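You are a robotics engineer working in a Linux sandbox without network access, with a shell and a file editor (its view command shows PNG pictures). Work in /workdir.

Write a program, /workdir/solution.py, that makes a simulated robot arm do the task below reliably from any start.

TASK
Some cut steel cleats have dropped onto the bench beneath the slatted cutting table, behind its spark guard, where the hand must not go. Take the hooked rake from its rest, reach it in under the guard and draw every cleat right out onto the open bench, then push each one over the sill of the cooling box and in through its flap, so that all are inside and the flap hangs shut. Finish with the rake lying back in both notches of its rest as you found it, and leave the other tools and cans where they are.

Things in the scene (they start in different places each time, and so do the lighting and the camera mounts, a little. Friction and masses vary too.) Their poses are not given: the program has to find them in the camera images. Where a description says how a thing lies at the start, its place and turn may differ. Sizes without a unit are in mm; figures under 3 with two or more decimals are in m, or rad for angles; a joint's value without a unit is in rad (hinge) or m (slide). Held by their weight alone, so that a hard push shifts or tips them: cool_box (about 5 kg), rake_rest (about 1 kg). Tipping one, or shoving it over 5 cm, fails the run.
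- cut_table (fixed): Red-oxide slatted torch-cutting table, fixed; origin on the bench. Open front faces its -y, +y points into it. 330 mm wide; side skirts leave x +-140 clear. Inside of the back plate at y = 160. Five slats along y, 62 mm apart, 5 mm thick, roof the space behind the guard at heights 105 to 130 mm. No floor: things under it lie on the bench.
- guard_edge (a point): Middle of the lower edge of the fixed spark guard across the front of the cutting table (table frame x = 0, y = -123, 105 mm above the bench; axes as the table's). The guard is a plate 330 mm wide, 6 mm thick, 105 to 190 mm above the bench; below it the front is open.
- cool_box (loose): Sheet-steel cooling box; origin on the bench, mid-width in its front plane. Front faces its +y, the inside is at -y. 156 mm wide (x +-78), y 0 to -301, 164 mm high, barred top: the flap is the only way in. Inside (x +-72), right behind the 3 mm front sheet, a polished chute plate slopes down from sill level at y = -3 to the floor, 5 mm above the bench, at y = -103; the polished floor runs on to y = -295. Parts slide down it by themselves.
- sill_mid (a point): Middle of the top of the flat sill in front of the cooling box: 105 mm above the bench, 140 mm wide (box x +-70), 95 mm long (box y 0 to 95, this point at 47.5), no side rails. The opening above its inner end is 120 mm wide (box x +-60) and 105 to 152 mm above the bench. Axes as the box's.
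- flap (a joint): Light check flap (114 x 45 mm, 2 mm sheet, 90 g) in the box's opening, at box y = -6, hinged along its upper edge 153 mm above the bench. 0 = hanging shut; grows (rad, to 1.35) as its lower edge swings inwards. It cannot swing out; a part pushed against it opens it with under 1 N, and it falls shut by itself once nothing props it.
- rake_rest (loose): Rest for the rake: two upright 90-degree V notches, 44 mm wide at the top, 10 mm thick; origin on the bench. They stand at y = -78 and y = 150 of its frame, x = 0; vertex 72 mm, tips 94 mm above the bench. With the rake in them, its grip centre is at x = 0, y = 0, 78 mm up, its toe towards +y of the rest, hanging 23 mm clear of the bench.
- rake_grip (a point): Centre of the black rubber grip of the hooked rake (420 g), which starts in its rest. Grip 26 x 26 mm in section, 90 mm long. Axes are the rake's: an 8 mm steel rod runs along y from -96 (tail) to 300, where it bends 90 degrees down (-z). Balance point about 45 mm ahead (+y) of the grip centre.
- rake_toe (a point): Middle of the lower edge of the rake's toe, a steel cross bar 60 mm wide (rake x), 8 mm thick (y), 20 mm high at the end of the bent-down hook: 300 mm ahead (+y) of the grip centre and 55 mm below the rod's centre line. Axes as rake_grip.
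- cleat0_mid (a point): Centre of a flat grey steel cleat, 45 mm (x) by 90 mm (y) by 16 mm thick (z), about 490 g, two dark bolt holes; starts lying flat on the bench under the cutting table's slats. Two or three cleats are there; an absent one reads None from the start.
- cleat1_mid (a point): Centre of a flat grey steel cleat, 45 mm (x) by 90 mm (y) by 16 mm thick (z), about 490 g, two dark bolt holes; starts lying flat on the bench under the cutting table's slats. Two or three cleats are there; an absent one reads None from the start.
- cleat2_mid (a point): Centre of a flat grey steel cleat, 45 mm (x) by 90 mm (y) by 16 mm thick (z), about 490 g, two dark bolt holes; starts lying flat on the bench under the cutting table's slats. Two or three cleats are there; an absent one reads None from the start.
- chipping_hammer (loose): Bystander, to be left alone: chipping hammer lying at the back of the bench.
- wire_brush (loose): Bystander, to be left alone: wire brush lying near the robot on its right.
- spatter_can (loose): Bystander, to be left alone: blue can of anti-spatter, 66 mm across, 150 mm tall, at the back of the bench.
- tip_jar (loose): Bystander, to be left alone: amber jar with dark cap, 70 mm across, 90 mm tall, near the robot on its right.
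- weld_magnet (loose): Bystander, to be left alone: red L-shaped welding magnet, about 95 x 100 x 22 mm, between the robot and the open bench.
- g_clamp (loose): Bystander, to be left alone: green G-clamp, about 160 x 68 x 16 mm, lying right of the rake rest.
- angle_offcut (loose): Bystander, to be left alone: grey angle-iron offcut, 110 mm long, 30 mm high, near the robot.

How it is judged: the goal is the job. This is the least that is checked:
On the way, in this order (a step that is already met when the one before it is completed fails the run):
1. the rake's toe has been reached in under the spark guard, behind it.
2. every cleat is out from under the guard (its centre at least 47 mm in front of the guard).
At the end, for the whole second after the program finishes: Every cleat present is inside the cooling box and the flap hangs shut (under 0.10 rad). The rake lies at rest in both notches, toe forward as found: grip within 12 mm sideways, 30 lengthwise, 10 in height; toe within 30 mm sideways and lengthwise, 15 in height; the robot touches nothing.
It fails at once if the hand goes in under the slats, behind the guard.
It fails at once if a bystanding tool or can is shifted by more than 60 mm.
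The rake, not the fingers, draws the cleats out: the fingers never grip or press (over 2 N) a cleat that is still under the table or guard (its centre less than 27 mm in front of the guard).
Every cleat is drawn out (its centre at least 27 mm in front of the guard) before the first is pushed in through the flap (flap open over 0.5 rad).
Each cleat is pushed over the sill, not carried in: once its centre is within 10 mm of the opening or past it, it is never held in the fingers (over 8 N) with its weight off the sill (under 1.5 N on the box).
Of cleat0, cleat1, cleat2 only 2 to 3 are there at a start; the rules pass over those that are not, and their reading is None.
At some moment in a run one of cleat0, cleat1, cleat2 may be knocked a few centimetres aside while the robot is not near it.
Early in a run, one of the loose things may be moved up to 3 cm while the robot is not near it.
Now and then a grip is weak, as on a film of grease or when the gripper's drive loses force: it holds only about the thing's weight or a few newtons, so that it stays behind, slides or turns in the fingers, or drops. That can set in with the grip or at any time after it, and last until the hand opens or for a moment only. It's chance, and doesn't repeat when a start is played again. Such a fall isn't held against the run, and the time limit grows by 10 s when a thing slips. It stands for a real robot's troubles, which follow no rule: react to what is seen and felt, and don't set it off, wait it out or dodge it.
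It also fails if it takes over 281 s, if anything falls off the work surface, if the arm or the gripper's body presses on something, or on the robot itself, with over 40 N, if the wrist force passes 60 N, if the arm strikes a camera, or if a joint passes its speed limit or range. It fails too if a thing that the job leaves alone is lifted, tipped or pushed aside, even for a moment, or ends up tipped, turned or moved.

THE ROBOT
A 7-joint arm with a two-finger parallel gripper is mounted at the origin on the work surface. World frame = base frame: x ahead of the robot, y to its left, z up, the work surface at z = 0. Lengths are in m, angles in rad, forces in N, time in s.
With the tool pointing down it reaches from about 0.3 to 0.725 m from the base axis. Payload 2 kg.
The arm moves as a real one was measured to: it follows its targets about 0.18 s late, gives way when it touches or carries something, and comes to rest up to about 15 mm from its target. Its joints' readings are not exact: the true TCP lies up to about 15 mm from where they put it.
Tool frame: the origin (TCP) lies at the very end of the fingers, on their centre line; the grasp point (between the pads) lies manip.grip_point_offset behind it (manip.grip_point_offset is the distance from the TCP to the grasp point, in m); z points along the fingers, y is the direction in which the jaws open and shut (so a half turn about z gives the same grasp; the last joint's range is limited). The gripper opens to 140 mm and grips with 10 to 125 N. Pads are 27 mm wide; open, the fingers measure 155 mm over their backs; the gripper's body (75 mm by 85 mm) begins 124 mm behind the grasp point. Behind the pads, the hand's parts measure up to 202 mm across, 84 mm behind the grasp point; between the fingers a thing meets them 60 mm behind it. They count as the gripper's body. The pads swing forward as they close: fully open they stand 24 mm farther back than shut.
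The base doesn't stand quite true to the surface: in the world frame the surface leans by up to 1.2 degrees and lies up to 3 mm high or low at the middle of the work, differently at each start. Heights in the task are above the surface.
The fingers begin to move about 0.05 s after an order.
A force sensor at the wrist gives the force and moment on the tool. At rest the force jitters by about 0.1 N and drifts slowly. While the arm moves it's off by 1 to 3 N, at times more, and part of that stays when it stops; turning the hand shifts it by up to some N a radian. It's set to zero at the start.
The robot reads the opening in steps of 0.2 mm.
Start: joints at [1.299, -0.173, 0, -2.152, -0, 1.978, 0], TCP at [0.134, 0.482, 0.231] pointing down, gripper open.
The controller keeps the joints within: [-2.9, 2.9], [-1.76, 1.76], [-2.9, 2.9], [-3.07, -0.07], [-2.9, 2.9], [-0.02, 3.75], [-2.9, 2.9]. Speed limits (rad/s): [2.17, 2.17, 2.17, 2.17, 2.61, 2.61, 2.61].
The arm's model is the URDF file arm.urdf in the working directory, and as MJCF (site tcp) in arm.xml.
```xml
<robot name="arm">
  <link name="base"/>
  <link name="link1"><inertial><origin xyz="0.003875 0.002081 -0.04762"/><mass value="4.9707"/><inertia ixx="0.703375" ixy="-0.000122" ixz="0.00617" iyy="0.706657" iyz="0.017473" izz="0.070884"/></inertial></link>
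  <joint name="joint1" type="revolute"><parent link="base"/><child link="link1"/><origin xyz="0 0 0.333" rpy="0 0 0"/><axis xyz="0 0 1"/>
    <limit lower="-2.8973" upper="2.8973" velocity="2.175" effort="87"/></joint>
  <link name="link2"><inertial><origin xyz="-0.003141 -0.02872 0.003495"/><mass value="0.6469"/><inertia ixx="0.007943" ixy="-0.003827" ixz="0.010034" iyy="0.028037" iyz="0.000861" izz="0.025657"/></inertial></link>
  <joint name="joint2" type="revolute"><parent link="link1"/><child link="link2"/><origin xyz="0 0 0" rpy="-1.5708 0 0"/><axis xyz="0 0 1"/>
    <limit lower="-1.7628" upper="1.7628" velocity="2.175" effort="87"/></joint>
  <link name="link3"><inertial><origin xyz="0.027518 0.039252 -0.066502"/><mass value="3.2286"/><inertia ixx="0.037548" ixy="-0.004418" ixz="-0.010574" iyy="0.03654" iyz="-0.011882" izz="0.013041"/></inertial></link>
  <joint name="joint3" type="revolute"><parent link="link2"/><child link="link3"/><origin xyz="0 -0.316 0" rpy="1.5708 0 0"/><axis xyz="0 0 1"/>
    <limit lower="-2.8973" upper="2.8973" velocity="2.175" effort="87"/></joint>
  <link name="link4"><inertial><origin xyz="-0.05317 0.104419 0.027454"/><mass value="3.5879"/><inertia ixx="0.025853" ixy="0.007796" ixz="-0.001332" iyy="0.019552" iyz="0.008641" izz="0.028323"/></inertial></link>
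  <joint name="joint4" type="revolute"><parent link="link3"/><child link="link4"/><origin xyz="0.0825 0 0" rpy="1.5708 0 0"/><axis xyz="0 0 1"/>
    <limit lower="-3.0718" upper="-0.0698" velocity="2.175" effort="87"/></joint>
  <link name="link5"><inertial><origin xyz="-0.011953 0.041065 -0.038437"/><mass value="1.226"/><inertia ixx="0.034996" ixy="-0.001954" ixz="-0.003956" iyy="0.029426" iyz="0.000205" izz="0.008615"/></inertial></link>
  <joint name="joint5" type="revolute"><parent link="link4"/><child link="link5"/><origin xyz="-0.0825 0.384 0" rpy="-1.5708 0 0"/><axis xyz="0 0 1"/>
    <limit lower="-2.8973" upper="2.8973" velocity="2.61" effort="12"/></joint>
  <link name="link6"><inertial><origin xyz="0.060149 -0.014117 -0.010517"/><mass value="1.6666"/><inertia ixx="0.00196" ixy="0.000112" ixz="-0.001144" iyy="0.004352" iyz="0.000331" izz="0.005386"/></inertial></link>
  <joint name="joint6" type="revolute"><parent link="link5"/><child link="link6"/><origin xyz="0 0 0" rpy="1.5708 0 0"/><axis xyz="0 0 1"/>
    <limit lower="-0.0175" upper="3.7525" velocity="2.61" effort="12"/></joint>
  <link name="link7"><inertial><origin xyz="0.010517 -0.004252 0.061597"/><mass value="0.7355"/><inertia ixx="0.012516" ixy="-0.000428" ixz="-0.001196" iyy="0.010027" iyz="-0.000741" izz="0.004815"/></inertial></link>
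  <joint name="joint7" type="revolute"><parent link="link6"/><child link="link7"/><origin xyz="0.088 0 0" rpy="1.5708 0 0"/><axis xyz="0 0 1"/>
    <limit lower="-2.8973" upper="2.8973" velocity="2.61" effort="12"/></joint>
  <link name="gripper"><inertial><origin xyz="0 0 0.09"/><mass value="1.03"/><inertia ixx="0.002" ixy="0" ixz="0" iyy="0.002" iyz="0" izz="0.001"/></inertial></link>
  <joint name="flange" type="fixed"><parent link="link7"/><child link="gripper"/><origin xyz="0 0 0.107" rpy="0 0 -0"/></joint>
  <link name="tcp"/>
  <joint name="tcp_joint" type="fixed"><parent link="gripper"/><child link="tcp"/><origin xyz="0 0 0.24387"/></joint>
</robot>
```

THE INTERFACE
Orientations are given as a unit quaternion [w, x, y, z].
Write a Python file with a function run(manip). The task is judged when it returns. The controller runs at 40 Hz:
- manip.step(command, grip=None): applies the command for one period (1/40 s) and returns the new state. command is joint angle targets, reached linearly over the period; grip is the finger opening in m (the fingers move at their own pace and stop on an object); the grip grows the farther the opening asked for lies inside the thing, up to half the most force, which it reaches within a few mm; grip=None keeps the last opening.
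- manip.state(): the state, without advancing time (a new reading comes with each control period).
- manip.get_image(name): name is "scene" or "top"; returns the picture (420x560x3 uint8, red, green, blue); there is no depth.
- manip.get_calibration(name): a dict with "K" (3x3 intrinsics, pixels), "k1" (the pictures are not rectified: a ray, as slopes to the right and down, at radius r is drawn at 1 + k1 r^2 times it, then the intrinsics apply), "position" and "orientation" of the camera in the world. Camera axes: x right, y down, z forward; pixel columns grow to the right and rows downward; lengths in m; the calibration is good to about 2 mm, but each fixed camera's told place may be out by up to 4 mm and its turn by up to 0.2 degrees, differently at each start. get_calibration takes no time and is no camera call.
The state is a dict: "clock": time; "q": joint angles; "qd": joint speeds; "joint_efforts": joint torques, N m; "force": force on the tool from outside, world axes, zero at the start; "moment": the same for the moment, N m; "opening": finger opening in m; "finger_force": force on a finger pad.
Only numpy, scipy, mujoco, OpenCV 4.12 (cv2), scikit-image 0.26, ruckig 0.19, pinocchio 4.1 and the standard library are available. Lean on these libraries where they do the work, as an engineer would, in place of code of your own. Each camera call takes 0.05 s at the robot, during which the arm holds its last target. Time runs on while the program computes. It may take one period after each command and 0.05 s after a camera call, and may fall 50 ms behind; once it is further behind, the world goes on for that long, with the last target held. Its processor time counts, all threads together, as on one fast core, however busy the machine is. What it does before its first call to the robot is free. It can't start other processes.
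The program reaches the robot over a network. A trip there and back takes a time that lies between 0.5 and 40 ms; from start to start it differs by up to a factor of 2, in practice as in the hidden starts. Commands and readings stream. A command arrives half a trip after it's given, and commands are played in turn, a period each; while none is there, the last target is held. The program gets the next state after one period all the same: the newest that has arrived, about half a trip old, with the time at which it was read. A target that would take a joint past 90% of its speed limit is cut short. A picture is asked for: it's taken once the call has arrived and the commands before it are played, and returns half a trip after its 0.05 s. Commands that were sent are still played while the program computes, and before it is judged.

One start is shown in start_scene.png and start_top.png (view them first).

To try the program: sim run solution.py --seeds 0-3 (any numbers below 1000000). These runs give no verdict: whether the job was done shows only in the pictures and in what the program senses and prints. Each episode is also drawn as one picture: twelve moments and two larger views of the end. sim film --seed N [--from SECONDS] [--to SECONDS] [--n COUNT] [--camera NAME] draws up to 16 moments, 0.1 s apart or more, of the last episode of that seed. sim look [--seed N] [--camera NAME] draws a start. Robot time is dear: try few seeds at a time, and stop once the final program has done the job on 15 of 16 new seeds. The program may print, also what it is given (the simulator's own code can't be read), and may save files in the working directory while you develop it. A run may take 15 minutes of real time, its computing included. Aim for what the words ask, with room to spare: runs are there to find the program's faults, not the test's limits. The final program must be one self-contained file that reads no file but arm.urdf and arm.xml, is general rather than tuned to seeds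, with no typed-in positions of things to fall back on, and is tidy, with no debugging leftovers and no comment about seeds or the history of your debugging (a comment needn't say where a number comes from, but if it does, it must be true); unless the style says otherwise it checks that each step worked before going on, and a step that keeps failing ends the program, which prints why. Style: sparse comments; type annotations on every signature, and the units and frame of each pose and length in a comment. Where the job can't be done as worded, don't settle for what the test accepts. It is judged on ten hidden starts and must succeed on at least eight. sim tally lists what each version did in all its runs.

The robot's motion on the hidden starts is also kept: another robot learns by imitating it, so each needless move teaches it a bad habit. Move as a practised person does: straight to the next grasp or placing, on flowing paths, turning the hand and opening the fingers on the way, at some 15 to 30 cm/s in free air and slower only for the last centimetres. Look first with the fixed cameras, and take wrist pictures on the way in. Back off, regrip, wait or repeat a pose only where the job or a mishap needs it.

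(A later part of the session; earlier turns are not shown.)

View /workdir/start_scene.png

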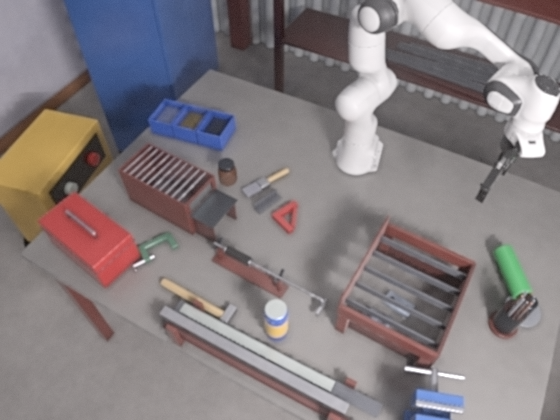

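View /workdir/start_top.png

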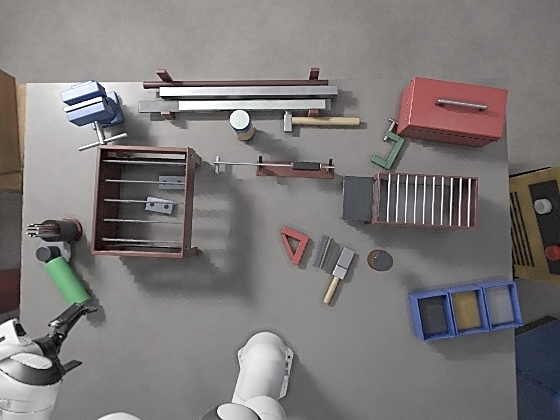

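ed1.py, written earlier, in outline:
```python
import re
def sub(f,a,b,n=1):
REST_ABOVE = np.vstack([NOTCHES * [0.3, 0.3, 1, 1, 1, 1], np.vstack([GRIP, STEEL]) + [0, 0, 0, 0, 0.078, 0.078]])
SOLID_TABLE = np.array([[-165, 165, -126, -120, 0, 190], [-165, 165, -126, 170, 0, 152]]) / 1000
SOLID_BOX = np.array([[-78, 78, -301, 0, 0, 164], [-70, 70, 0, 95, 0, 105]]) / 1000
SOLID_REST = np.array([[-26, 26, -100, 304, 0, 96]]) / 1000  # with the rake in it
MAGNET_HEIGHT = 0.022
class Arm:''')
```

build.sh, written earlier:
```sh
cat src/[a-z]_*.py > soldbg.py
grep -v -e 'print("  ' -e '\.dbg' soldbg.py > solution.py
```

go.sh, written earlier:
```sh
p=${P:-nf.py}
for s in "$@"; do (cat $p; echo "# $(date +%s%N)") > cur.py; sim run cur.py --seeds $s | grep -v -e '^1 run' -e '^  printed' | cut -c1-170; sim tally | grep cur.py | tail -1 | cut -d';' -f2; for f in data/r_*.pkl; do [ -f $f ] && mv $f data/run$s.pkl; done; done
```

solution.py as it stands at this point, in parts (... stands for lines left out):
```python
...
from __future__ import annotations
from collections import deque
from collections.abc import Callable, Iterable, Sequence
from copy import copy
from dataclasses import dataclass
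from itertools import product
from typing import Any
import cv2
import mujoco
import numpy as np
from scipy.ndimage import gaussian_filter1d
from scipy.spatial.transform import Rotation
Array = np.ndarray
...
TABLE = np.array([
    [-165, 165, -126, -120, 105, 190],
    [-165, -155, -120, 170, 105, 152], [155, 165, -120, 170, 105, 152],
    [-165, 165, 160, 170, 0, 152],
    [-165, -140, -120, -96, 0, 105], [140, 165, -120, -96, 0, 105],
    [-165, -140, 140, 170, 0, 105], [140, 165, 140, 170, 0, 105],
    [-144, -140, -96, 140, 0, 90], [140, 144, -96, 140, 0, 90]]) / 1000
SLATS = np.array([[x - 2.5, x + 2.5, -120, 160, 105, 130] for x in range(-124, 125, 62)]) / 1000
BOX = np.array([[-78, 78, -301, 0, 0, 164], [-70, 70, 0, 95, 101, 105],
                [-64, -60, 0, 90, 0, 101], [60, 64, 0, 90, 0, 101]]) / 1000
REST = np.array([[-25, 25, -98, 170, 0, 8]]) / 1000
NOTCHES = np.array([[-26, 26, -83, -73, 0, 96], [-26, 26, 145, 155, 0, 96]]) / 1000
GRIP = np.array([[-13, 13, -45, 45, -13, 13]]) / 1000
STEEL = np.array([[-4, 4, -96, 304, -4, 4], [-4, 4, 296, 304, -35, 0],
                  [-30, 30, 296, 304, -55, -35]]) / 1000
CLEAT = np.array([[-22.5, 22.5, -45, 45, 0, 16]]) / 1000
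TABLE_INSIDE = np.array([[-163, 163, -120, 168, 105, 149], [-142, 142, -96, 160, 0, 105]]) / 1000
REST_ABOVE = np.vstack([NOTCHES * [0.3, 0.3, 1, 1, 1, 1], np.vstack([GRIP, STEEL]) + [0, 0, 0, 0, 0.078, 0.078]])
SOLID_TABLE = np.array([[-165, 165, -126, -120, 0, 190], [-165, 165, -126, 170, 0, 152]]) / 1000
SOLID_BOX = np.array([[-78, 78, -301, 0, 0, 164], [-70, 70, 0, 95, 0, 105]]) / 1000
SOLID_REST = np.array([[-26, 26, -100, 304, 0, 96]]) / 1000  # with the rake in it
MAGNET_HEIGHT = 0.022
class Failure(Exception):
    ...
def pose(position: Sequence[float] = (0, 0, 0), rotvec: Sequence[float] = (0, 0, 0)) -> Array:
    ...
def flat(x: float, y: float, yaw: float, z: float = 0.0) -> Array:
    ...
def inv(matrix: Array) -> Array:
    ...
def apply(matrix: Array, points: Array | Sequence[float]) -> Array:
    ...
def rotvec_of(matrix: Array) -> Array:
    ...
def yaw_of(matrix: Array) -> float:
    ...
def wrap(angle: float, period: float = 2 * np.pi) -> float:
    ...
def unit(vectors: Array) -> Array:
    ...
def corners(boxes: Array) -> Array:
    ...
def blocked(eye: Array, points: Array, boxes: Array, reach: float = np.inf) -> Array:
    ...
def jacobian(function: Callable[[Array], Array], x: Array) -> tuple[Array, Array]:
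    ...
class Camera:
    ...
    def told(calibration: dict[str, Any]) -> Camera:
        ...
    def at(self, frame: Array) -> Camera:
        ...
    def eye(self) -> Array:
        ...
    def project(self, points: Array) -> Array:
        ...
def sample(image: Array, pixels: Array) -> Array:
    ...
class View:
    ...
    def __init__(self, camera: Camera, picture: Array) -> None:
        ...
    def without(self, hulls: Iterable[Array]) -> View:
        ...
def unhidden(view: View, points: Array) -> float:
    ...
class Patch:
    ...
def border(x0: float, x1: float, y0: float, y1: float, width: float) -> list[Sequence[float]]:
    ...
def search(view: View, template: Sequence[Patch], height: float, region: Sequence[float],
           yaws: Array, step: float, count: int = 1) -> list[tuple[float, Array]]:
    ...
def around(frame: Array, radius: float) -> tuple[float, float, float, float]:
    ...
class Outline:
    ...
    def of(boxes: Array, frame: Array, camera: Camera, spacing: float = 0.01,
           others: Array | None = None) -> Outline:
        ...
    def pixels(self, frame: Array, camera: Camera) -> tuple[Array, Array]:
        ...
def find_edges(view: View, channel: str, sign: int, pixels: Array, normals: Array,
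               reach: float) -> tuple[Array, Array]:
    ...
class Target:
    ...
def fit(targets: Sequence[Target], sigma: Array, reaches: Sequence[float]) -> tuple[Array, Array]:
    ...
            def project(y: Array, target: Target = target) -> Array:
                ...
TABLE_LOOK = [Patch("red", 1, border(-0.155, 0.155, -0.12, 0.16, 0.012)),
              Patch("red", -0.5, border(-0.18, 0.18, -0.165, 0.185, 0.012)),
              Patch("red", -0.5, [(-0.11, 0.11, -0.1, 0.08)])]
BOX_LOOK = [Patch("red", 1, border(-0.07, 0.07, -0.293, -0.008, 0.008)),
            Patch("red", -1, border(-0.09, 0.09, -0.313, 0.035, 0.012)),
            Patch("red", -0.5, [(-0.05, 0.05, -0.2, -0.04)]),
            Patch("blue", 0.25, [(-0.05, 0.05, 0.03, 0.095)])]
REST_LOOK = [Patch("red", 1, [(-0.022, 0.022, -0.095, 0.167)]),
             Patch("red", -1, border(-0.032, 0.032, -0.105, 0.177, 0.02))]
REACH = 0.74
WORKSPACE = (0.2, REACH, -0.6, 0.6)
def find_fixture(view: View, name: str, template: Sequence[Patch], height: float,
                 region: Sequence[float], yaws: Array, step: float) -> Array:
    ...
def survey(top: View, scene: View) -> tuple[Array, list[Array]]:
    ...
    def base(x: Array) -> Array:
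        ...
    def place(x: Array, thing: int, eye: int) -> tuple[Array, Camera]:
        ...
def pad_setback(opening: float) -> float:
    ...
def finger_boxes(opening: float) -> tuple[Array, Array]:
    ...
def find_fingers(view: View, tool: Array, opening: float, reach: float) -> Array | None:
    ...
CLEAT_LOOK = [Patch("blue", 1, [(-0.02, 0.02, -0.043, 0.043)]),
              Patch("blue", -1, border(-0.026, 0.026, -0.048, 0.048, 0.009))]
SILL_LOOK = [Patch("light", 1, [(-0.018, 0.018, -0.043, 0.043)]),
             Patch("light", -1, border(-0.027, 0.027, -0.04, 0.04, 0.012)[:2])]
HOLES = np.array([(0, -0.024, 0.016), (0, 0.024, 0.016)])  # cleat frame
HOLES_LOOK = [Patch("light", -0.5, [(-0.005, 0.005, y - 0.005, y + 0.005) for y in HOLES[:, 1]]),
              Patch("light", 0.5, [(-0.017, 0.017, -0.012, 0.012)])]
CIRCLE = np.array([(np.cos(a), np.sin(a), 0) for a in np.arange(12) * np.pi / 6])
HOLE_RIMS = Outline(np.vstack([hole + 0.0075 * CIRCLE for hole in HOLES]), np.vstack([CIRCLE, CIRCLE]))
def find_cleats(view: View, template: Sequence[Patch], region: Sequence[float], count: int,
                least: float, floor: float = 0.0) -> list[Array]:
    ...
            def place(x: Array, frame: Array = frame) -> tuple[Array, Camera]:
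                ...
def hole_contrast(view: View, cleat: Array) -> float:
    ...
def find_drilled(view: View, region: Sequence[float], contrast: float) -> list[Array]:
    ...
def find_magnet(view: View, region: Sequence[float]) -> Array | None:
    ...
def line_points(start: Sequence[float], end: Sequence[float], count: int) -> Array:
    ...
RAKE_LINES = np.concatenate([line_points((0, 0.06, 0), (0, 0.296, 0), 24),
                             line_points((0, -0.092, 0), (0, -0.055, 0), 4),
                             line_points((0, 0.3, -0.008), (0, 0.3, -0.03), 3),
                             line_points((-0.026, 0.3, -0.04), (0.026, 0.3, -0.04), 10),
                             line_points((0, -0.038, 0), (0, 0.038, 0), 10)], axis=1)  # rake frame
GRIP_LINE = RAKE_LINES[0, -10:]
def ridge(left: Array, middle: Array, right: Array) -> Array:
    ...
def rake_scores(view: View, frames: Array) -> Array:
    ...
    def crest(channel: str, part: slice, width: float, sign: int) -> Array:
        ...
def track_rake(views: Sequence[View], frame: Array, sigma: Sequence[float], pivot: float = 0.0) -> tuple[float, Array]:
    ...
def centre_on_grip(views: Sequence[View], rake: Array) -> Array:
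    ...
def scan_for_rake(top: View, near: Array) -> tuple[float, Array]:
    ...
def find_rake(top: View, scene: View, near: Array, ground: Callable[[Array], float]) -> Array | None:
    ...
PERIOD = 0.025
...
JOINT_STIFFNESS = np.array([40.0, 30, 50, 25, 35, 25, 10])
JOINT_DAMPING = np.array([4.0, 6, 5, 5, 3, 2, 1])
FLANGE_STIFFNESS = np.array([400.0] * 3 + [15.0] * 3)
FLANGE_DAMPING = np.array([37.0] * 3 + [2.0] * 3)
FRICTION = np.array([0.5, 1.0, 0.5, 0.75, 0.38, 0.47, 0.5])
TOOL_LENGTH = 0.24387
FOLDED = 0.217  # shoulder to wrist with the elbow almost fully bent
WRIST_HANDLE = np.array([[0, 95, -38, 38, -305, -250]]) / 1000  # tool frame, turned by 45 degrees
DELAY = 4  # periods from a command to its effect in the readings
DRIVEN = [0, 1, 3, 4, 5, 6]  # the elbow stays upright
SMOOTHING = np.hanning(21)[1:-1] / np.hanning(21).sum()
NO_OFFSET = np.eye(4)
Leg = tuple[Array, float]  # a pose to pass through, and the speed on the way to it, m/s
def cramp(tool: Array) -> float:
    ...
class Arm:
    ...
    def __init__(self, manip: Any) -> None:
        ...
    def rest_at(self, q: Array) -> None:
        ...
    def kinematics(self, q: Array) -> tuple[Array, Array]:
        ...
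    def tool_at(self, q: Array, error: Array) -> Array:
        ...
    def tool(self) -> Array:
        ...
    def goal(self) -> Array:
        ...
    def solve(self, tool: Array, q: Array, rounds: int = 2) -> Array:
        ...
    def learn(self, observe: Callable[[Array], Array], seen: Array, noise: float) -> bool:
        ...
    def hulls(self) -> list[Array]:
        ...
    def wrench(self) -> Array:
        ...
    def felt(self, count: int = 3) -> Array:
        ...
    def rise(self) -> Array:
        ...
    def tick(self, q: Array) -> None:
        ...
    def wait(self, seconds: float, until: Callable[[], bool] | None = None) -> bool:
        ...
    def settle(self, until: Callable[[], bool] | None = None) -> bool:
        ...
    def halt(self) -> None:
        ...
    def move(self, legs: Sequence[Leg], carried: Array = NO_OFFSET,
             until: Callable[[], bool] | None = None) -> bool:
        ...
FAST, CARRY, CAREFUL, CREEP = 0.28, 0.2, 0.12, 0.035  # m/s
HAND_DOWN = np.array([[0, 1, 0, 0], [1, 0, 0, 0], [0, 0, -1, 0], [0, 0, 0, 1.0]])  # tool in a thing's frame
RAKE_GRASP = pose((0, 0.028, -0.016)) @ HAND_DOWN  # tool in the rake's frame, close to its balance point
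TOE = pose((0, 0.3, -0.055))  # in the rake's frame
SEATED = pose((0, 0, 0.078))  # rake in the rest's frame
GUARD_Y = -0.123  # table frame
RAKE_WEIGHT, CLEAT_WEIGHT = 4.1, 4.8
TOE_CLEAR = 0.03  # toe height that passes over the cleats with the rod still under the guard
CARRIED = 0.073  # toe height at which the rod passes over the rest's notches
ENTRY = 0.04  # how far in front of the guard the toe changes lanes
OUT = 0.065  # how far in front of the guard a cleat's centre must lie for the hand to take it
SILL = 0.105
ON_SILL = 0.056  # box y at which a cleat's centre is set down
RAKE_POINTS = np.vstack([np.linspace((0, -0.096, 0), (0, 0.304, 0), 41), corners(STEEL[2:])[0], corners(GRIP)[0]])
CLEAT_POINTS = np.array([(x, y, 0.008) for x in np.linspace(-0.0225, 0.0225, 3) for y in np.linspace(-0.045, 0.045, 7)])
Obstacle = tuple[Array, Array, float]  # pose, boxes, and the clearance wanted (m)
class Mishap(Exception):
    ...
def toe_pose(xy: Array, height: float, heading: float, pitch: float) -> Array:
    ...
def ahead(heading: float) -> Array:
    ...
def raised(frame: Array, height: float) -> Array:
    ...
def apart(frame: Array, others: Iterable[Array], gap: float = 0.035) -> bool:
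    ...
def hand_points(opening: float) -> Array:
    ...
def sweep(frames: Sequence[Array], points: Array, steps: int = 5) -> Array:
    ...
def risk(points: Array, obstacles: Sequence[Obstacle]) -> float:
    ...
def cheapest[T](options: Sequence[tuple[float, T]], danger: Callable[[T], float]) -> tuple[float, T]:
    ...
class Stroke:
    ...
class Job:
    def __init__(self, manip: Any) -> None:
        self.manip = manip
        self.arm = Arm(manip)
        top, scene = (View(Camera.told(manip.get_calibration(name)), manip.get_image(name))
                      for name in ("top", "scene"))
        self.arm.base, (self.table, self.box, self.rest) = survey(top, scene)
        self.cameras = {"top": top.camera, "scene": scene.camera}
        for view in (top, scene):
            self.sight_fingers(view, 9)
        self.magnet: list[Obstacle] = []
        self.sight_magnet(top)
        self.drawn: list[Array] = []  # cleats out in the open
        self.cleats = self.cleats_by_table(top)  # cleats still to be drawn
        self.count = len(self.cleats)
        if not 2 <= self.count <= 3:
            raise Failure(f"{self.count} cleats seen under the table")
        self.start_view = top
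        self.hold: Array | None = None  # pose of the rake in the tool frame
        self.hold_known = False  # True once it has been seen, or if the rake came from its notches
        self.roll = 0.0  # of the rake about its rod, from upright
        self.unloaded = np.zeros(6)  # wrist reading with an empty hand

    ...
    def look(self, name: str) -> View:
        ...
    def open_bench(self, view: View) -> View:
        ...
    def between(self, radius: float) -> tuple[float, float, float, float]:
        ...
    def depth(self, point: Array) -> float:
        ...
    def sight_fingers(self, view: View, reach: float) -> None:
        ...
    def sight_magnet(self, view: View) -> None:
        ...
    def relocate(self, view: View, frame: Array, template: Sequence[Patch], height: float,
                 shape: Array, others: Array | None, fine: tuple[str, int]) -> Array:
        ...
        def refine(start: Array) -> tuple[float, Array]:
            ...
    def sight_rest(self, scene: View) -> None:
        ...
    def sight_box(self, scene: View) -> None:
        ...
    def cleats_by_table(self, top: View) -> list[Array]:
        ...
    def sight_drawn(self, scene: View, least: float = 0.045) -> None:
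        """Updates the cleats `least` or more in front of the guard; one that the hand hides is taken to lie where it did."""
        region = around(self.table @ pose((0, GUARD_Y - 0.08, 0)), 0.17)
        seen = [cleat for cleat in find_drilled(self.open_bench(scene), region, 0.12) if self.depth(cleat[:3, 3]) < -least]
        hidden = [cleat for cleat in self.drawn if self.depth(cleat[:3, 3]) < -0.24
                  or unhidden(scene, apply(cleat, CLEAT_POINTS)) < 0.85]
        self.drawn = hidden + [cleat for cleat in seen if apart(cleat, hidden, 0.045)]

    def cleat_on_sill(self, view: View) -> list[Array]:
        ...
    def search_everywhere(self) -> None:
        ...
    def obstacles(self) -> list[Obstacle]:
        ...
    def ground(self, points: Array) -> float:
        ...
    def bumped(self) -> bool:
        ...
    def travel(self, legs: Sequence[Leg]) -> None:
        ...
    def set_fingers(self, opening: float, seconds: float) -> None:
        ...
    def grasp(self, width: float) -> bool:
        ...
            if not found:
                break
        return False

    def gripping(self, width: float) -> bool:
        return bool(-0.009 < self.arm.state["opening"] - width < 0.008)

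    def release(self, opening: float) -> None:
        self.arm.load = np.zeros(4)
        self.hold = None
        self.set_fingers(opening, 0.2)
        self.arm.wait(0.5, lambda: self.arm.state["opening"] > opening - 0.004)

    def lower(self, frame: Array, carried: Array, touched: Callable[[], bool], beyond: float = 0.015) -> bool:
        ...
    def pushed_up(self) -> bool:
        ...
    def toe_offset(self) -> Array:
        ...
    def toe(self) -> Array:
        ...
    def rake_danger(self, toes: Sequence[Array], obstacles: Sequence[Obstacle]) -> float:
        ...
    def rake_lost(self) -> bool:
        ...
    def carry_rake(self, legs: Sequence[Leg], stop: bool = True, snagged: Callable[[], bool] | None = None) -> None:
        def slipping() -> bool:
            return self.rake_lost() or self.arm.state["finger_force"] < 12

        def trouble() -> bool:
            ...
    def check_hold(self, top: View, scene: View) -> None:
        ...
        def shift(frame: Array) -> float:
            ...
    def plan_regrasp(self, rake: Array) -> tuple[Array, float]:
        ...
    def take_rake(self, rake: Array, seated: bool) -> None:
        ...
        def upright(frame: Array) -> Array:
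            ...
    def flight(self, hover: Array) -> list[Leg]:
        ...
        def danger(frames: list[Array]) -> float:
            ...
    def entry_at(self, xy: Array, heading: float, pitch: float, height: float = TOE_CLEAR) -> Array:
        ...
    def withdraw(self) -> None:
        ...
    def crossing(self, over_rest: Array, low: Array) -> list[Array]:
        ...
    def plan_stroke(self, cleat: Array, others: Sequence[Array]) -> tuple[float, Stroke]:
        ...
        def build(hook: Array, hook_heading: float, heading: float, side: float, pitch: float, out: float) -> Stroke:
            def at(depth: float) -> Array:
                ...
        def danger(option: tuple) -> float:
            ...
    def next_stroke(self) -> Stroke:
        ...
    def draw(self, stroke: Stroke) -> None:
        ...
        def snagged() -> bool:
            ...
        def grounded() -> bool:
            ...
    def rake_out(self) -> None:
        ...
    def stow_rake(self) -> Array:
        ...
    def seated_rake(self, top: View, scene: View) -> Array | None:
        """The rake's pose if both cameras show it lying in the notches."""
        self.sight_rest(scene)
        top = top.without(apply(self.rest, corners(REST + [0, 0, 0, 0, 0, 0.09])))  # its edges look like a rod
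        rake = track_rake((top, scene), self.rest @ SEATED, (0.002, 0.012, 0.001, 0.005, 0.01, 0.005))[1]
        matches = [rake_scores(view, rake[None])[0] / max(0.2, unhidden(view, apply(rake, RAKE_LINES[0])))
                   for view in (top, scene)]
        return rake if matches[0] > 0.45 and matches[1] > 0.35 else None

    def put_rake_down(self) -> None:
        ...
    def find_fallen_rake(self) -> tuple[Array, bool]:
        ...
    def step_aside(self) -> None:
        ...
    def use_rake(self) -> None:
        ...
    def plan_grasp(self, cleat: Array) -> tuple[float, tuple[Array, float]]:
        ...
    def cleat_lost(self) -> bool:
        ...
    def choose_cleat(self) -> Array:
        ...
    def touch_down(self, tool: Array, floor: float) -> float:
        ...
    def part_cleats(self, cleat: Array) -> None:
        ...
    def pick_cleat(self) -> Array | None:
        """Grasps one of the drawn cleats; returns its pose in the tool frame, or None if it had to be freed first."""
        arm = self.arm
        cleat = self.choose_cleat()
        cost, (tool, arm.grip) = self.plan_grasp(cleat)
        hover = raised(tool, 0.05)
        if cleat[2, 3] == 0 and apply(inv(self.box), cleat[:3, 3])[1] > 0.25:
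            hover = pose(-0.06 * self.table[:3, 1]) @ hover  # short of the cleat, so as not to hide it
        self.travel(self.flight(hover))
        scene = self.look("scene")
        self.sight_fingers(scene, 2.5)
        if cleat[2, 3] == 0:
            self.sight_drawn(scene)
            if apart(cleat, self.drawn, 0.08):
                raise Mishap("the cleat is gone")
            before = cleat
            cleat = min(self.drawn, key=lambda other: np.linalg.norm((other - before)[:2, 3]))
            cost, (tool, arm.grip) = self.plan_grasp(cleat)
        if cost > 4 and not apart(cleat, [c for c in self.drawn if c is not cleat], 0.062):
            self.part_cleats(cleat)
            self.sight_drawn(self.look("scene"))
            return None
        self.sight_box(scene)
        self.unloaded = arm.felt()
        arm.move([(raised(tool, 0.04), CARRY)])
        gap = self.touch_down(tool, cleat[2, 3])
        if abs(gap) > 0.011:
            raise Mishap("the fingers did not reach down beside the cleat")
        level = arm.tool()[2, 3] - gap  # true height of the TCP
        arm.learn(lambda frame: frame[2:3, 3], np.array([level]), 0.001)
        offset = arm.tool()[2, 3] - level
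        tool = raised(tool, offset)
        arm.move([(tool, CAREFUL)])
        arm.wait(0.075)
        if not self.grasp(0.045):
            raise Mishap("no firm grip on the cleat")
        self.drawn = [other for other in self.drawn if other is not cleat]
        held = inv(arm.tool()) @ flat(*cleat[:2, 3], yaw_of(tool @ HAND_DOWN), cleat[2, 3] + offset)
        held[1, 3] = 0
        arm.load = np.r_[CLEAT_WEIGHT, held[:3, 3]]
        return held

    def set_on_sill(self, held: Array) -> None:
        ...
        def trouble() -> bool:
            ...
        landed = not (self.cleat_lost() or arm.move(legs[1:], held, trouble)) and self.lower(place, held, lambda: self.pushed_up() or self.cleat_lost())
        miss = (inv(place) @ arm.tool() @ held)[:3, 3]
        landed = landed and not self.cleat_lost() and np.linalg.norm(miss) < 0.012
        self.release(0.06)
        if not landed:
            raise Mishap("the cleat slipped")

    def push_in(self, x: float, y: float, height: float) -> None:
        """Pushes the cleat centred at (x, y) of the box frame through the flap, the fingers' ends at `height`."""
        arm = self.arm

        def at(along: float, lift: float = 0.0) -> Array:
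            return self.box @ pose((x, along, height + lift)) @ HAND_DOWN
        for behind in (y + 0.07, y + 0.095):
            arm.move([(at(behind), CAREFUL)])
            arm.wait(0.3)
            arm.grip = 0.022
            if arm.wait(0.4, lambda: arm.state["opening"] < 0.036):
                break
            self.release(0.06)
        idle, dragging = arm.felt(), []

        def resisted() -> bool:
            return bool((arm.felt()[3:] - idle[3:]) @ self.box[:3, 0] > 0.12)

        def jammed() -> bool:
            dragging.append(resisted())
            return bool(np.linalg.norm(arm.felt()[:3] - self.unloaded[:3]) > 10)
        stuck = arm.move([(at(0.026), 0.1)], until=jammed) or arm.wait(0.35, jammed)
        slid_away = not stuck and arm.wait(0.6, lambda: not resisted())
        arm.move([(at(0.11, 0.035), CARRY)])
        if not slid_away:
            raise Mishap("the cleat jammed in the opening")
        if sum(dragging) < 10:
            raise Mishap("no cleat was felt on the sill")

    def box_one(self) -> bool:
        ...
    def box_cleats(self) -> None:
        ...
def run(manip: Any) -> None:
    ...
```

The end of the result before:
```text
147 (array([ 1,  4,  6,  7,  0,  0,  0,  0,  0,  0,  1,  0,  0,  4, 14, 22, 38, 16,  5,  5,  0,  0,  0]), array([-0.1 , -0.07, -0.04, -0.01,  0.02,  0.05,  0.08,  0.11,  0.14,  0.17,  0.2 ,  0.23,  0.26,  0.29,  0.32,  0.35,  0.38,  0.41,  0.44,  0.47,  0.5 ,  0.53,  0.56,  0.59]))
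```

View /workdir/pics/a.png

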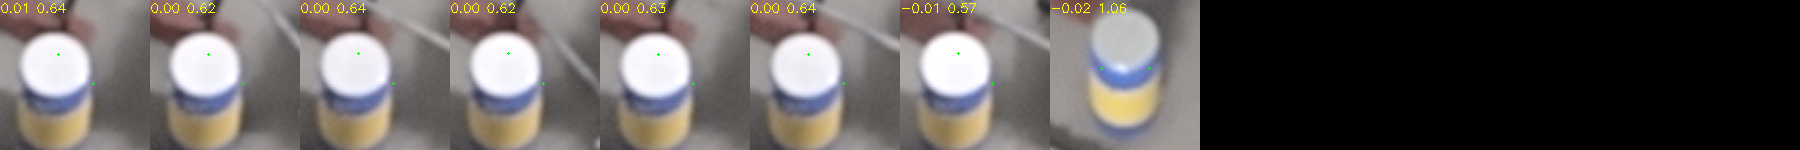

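```bash
cd /workdir && cat > ed8.py <<'E'
from ed1 import *
sub(D,'''            if apart(cleat, self.drawn, 0.08):
                raise Mishap("the cleat is gone")
''','''            if apart(cleat, self.drawn, 0.06):  # the can or the rake may hide it
                self.drawn.append(cleat)
''')
sub(D,"region, 0.12)","region, 0.15)")
sub(D,"matches[0] > 0.45","matches[0] > 0.48")
E
python ed8.py; sh build.sh; sh go.sh 25 26 27 28 29 | grep -v -e stroke -e ' touch' -e grasp
```

```text
seed 25: ran (62.62 s, 1.67 s of it while the program computed)
  peaks (forces smoothed over 0.04 s; joint_speed as a share of its limit): {'wrist_N': 17.86, 'joint_speed': 0.58}
    7.9   hold 0.46 [2.  0.5 0.6]
    13.6   hold 0.4 [-1.2  1.  -6.9]
    19.2   hold 0.46 [ 1.4 -4.9  0.1]
    25.6   hold 0.46 [ 0.6 -1.8  5.1]
    29.0   stow [ 1.  -0.2 -0. ]
    30.4   seated [0.733 0.699] [ 0.8  0.8 -0.1]
    32.4   pick 0.0 [0.8 0.5] 0.07
    37.4   sill [ 0.6 -1.5 -3.7]
    40.1   drag 26 True
    42.4   pick 0.0 [ 0.1 -0.6] 0.07
    47.4   sill [ 0.5 -1.7 -3.1]
    50.1   drag 30 True
    52.4   pick 0.0 [-0.4 -0.3] 0.07
    57.4   sill [ 0.6 -1.1 -2.4]
    60.1   drag 25 True
    61.1   on sill [0.084] []
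    61.1 done
seed 25 drawn, picture: /workdir/pics/film_35_25.png
 peak wrist force 18 N, highest fall 23 mm, largest shift of a thing to be left alone 0 mm
seed 26: ran (66.48 s, 1.68 s of it while the program computed)
  peaks (forces smoothed over 0.04 s; joint_speed as a share of its limit): {'wrist_N': 14.14, 'joint_speed': 0.56}
    5.9 the rake slipped; taking it up again
    7.9   seated [0.749 0.641] [-0.5  1.2  0.5]
    12.5   hold 0.51 [ 0.6 -1.7 -2.7]
    17.7   hold 0.5 [ 1.2 -1.  -0.6]
    24.2   hold 0.52 [ 1.7 -1.5 -3.5]
    30.8   hold 0.52 [ 1.5 -1.6  1.1]
    33.9   stow [ 0.7 -0.   2.2]
    35.3   seated [0.743 0.651] [-0.4  0.3  1.2]
    37.3   pick 0.0 [ 1.2 -0.2] 0.07
    42.1   sill [ 1.5 -2.1 -2. ]
    44.8   drag 29 True
    46.9   pick 0.0 [-0.2 -0.1] 0.07
    51.5   sill [ 1.2 -2.5 -1.3]
    54.3   drag 30 True
    56.4   pick 0.0 [-0.1 -0.6] 0.07
    61.1   sill [ 1.2 -2.9 -0.8]
    63.9   drag 30 True
    64.9   on sill [0.05] []
    64.9 done
seed 26 drawn, picture: /workdir/pics/film_36_26.png
 peak wrist force 14 N, highest fall 18 mm, largest shift of a thing to be left alone 0 mm
seed 27: ran (63.1 s, 1.74 s of it while the program computed)
  peaks (forces smoothed over 0.04 s; joint_speed as a share of its limit): {'wrist_N': 18.43, 'joint_speed': 0.54}
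    7.7   hold 0.53 [-1.9 -3.5 -2. ]
    13.6   hold 0.51 [-2.4 -5.2 -5.2]
    20.1   hold 0.52 [-2.3 -0.1 -2.2]
    26.1   hold 0.59 [-2.8  2.9 -0.7]
    29.3   stow [0.2 0.5 0.1]
    30.8   seated [0.734 0.809] [-0.5  0.4  0.3]
    32.7   pick 0.0 [0.  0.4] 0.07
    37.7   sill [ 1.5 -2.4 -0.6]
    40.4   drag 27 True
    42.8   pick 0.0 [0.1 1.7] 0.07
    47.7   sill [ 1.5 -2.2 -1.1]
    50.4   drag 28 True
    52.7   pick 0.0 [-0.1  0.5] 0.07
    57.7   sill [ 1.2 -3.3 -1.2]
    60.4   drag 25 True
    61.5   on sill [0.158] []
    61.5 done
seed 27 drawn, picture: /workdir/pics/film_37_27.png
 peak wrist force 18 N, highest fall 22 mm, largest shift of a thing to be left alone 0 mm
seed 28: ran (46.64 s, 1.23 s of it while the program computed)
  peaks (forces smoothed over 0.04 s; joint_speed as a share of its limit): {'wrist_N': 13.8, 'joint_speed': 0.49}
    7.9   hold 0.51 [-2.9  3.7 -5. ]
    13.8   hold 0.47 [-3.5  3.4 -7.1]
    20.3   hold 0.52 [-0.1  2.7 -4.6]
    23.2   stow [ 1.5 -1.1 -0.1]
    24.6   seated [0.664 0.659] [-0.1 -6.1  0.3]
    26.7   pick 0.0 [0.6 0.9] 0.07
    31.6   sill [-0.4 -1.8  4.3]
    34.3   drag 28 True
    36.7   pick 0.0 [-34.1 -29.2] 0.07
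    41.3   sill [-1.4 -2.4  3.9]
    44.0   drag 29 True
    45.1   on sill [0.051] []
    45.1 done
seed 28 drawn, picture: /workdir/pics/film_38_28.png
 peak wrist force 14 N, highest fall 18 mm, largest shift of a thing to be left alone 0 mm
seed 29: ran (61.2 s, 1.74 s of it while the program computed)
  peaks (forces smoothed over 0.04 s; joint_speed as a share of its limit): {'wrist_N': 18.85, 'joint_speed': 0.51}
    7.8   hold 0.56 [ 1.2  0.2 -2.5]
    13.9   hold 0.53 [-0.4  0.8 -3.3]
    19.9   hold 0.57 [0.9 0.3 0.6]
    25.9   hold 0.55 [2.2 1.  4.3]
    28.9   stow [1.  0.4 0.1]
    30.3   seated [0.714 0.797] [ 0.7  0.3 -0.3]
    32.4   pick 0.0 [0.2 0.8] 0.07
    37.2   sill [ 0.9 -2.1 -1. ]
    39.9   drag 24 True
    41.8   pick 0.0 [0.3 0.3] 0.07
    46.4   sill [ 1.1 -1.8 -0.5]
    49.1   drag 29 True
    51.2   pick 0.0 [-0.1 -0.2] 0.07
    55.8   sill [ 0.6 -1.7  0. ]
    58.5   drag 25 True
    59.6   on sill [0.098] []
    59.6 done
seed 29 drawn, picture: /workdir/pics/film_39_29.png
 peak wrist force 19 N, highest fall 22 mm, largest shift of a thing to be left alone 0 mm
```

```bash
cd /workdir && python plot.py 26 3 13 b; python plot.py 29 26 60 a; python - <<'E'
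import pickle
L=pickle.load(open("/workdir/data/run26.pkl","rb"))["log"]
print([(round(l["s"]["clock"],2),round(l["s"]["finger_force"],1),round(l["s"]["opening"]*1000,1)) for l in L if 5.3<l["s"]["clock"]<6.3])
E
```

View /workdir/pics/a.png

```text
[(5.32, 0.0, 70.1), (5.34, 0.0, 69.1), (5.37, 0.0, 65.5), (5.39, 0.0, 61.4), (5.42, 0.0, 57.2), (5.44, 0.0, 53.0), (5.47, 0.0, 48.8), (5.49, 0.0, 44.5), (5.52, 0.0, 40.3), (5.54, 0.0, 36.1), (5.57, 0.0, 31.9), (5.59, 0.0, 27.6), (5.62, 42.4, 24.4), (5.64, 61.0, 23.6), (5.67, 61.1, 23.6), (5.69, 61.3, 23.6), (5.72, 61.3, 23.6), (5.74, 61.3, 23.6), (5.77, 61.3, 23.6), (5.79, 61.4, 23.6), (5.82, 61.1, 23.6), (5.84, 60.9, 23.6), (5.87, 25.6, 25.0), (5.89, 15.2, 25.3), (5.92, 12.5, 25.5), (5.94, 11.6, 25.5), (5.97, 11.3, 25.5), (5.99, 10.9, 25.5), (6.02, 10.5, 25.5), (6.04, 10.1, 25.5), (6.07, 9.7, 25.5), (6.09, 9.3, 25.5), (6.12, 9.1, 25.5), (6.14, 9.2, 25.5), (6.17, 9.2, 25.5), (6.19, 9.3, 25.5), (6.22, 9.5, 25.5), (6.24, 9.6, 25.5), (6.27, 9.8, 25.5), (6.29, 10.0, 25.5)]
```

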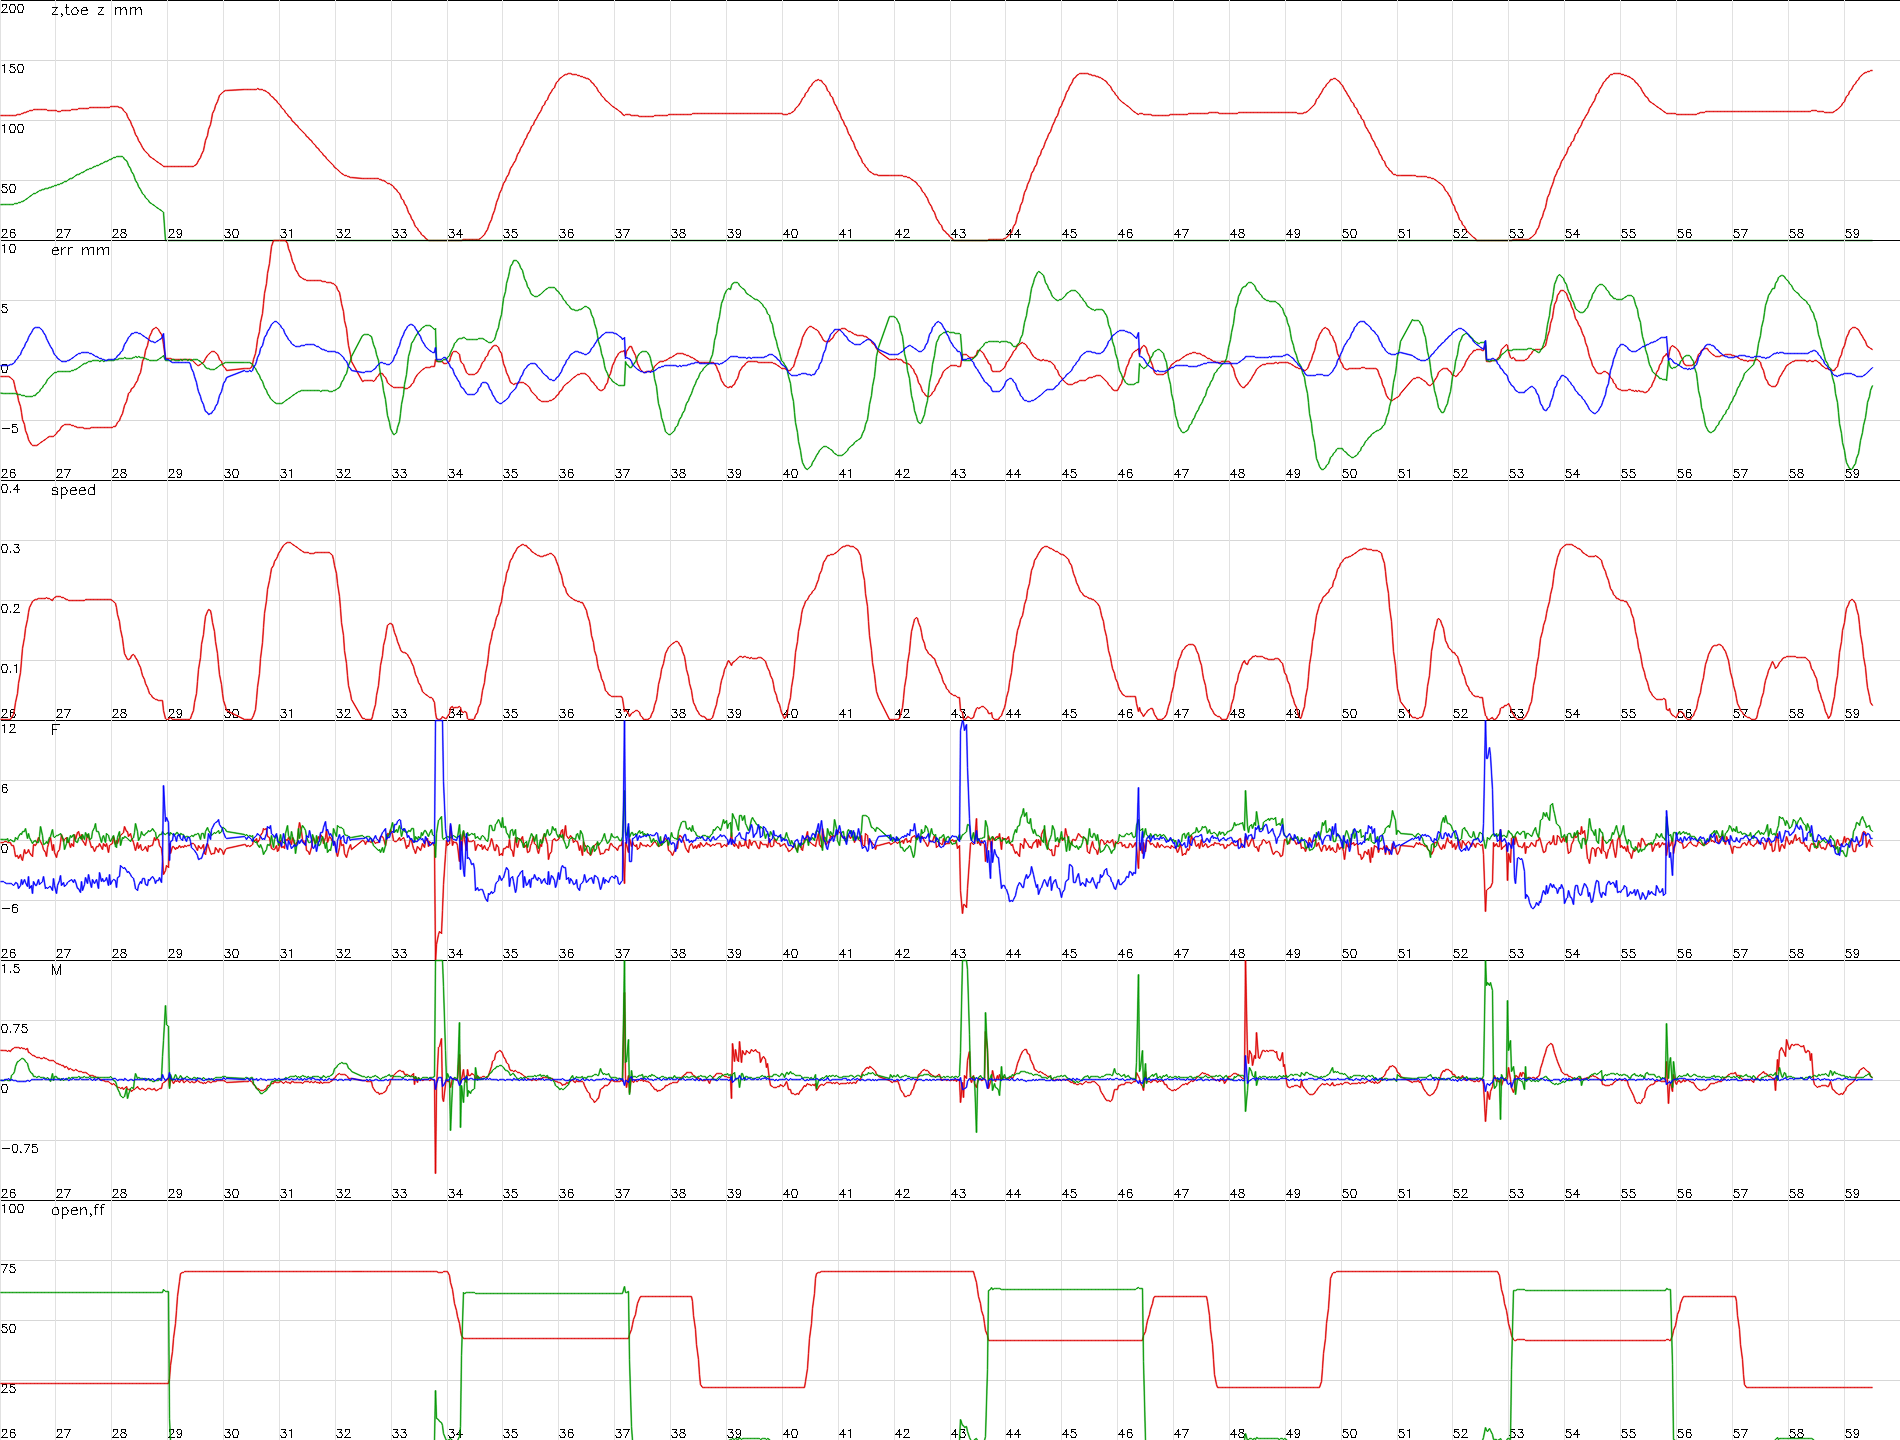

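```bash
cd /workdir && cat > ed9.py <<'E'
from ed1 import *
s=open(D).read();i=s.index("        gap = self.touch_down(tool, cleat[2, 3])");j=s.index("    def push_in")
s=s[:i]+'''        offset = 0.0
        if not self.bench_felt or self.lower(tool, NO_OFFSET, self.pushed_up, 0.0):
            gap = self.touch_down(tool, cleat[2, 3])
            print("  touch", round(gap * 1000, 1))
            if abs(gap) > 0.011:
                raise Mishap("the fingers did not reach down beside the cleat")
            level = arm.tool()[2, 3] - gap  # true height of the TCP
            self.bench_felt = arm.learn(lambda frame: frame[2:3, 3], np.array([level]), 0.001)
            offset = arm.tool()[2, 3] - level
            arm.move([(raised(tool, offset), CAREFUL)])
            arm.wait(0.075)
        if not self.grasp(0.045):
            raise Mishap("no firm grip on the cleat")
        self.drawn = [other for other in self.drawn if other is not cleat]
        held = inv(arm.tool()) @ flat(*cleat[:2, 3], yaw_of(tool @ HAND_DOWN), cleat[2, 3] + offset)
        held[1, 3] = 0
        arm.load = np.r_[CLEAT_WEIGHT, held[:3, 3]]
        return held

    def set_on_sill(self, held: Array) -> None:
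        """Carries the cleat, whose pose in the tool frame is `held`, to the sill and lets go."""
        arm = self.arm
        start = arm.goal() @ held
        x, y, z = apply(inv(self.box), start[:3, 3])
        place = self.box @ pose((0, ON_SILL, SILL))
        before = self.box @ pose((0, 0.17, SILL + 0.035))
        if z > SILL / 2:
            path = [pose(self.box[:3, 1] * max(0.0, ON_SILL - y)) @ raised(start, 0.015)]
        elif y > 0.3:
            path = [raised(start, 0.04), before]
        else:
            clear = pose(self.box[:3, 1] * max(0.0, 0.17 - y) * (abs(x) < 0.13)) @ raised(start, 0.01)
            path = [clear, raised(clear, SILL + 0.025)]

        def put_back() -> bool:
            return self.weak() and arm.tool()[2, 3] < 0.06

        def slipping() -> bool:
            return self.cleat_lost() or put_back()

        def down() -> bool:
            return self.cleat_lost() or self.pushed_up()
        legs = [(frame, FAST if frame is before else CARRY) for frame in (*path, raised(place, 0.028))]
        stopped = arm.move(legs[:1], held, slipping) or arm.move(legs[1:], held, lambda: slipping() or self.bumped())
        if stopped and put_back() and not self.cleat_lost():
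            self.lower(start, held, down, 0.0)
        landed = not stopped and self.lower(place, held, down) and not self.cleat_lost()
        miss = (inv(place) @ arm.tool() @ held)[:3, 3]
        print("  sill", (miss * 1000).round(1))
        self.release(0.06)
        if not landed or np.linalg.norm(miss) > 0.012:
            raise Mishap("the cleat slipped")

'''+s[j:];open(D,"w").write(s)
sub(D,'''        self.unloaded = np.zeros(6)''','''        self.bench_felt = False  # True once a touch has settled the fingers' height
        self.unloaded = np.zeros(6)''')
sub(D,'''    def release(self''','''    def weak(self) -> bool:
        return bool(self.arm.state["finger_force"] < 14)

    def release(self''')
sub(D,'''self.rake_lost() or self.arm.state["finger_force"] < 12''','self.rake_lost() or self.weak()')
E
python ed9.py; sh build.sh; python - <<'E'
import pickle,re
for k in range(20,30):
    r=pickle.load(open(f"/workdir/data/run{k}.pkl","rb"))
    print(k,[(round(t),e[11:]) for t,e in r["ev"] if "reloc" in e and (max(abs(float(x)) for x in re.search(r"\[(.*)\]",e).group(1).split(","))>2.5 or float(e.split(",")[2])<.45)])
E
```

```text
20 [(8, ' 4, 0.79, array([  0.8, -20.3]), -0.01)')]
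21 [(9, ' 4, 0.54, array([1., 3.]), -0.008)'), (20, ' 4, 0.41, array([1.3, 4. ]), -0.007)'), (26, ' 4, 0.52, array([-1.2, -2.6]), -0.002)'), (36, ' 4, 0.6, array([-1.1, -3.1]), -0.002)')]
22 [(8, ' 4, 0.54, array([18.3, -7.8]), -0.003)'), (40, ' 4, 0.54, array([ 0.1, -3.5]), -0.007)')]
23 [(8, ' 4, 0.59, array([4.2, 4.8]), -0.008)'), (19, ' 4, 0.62, array([-2.1, -3.2]), 0.001)'), (25, ' 4, 0.65, array([-1.1, -4.1]), -0.006)')]
24 [(46, ' 1, 0.82, array([ 2.8, -0.4]), 0.014)'), (68, ' 4, 0.45, array([ 2.2, -3.2]), -0.02)'), (92, ' 4, 0.57, array([-0.6,  2.6]), 0.009)')]
25 [(8, ' 4, 0.74, array([ 17.4, -10.1]), -0.012)'), (43, ' 4, 0.77, array([-1. , -2.9]), 0.004)'), (52, ' 4, 0.79, array([-0.6, -3.8]), 0.003)')]
26 []
27 [(8, ' 4, 0.5, array([ 13.4, -22.7]), -0.006)'), (53, ' 4, 0.67, array([ 1. , -2.6]), -0.001)')]
28 []
29 [(42, ' 4, 0.62, array([ 0.9, -2.9]), -0.006)'), (51, ' 4, 0.59, array([ 1.1, -4. ]), -0.009)')]
```

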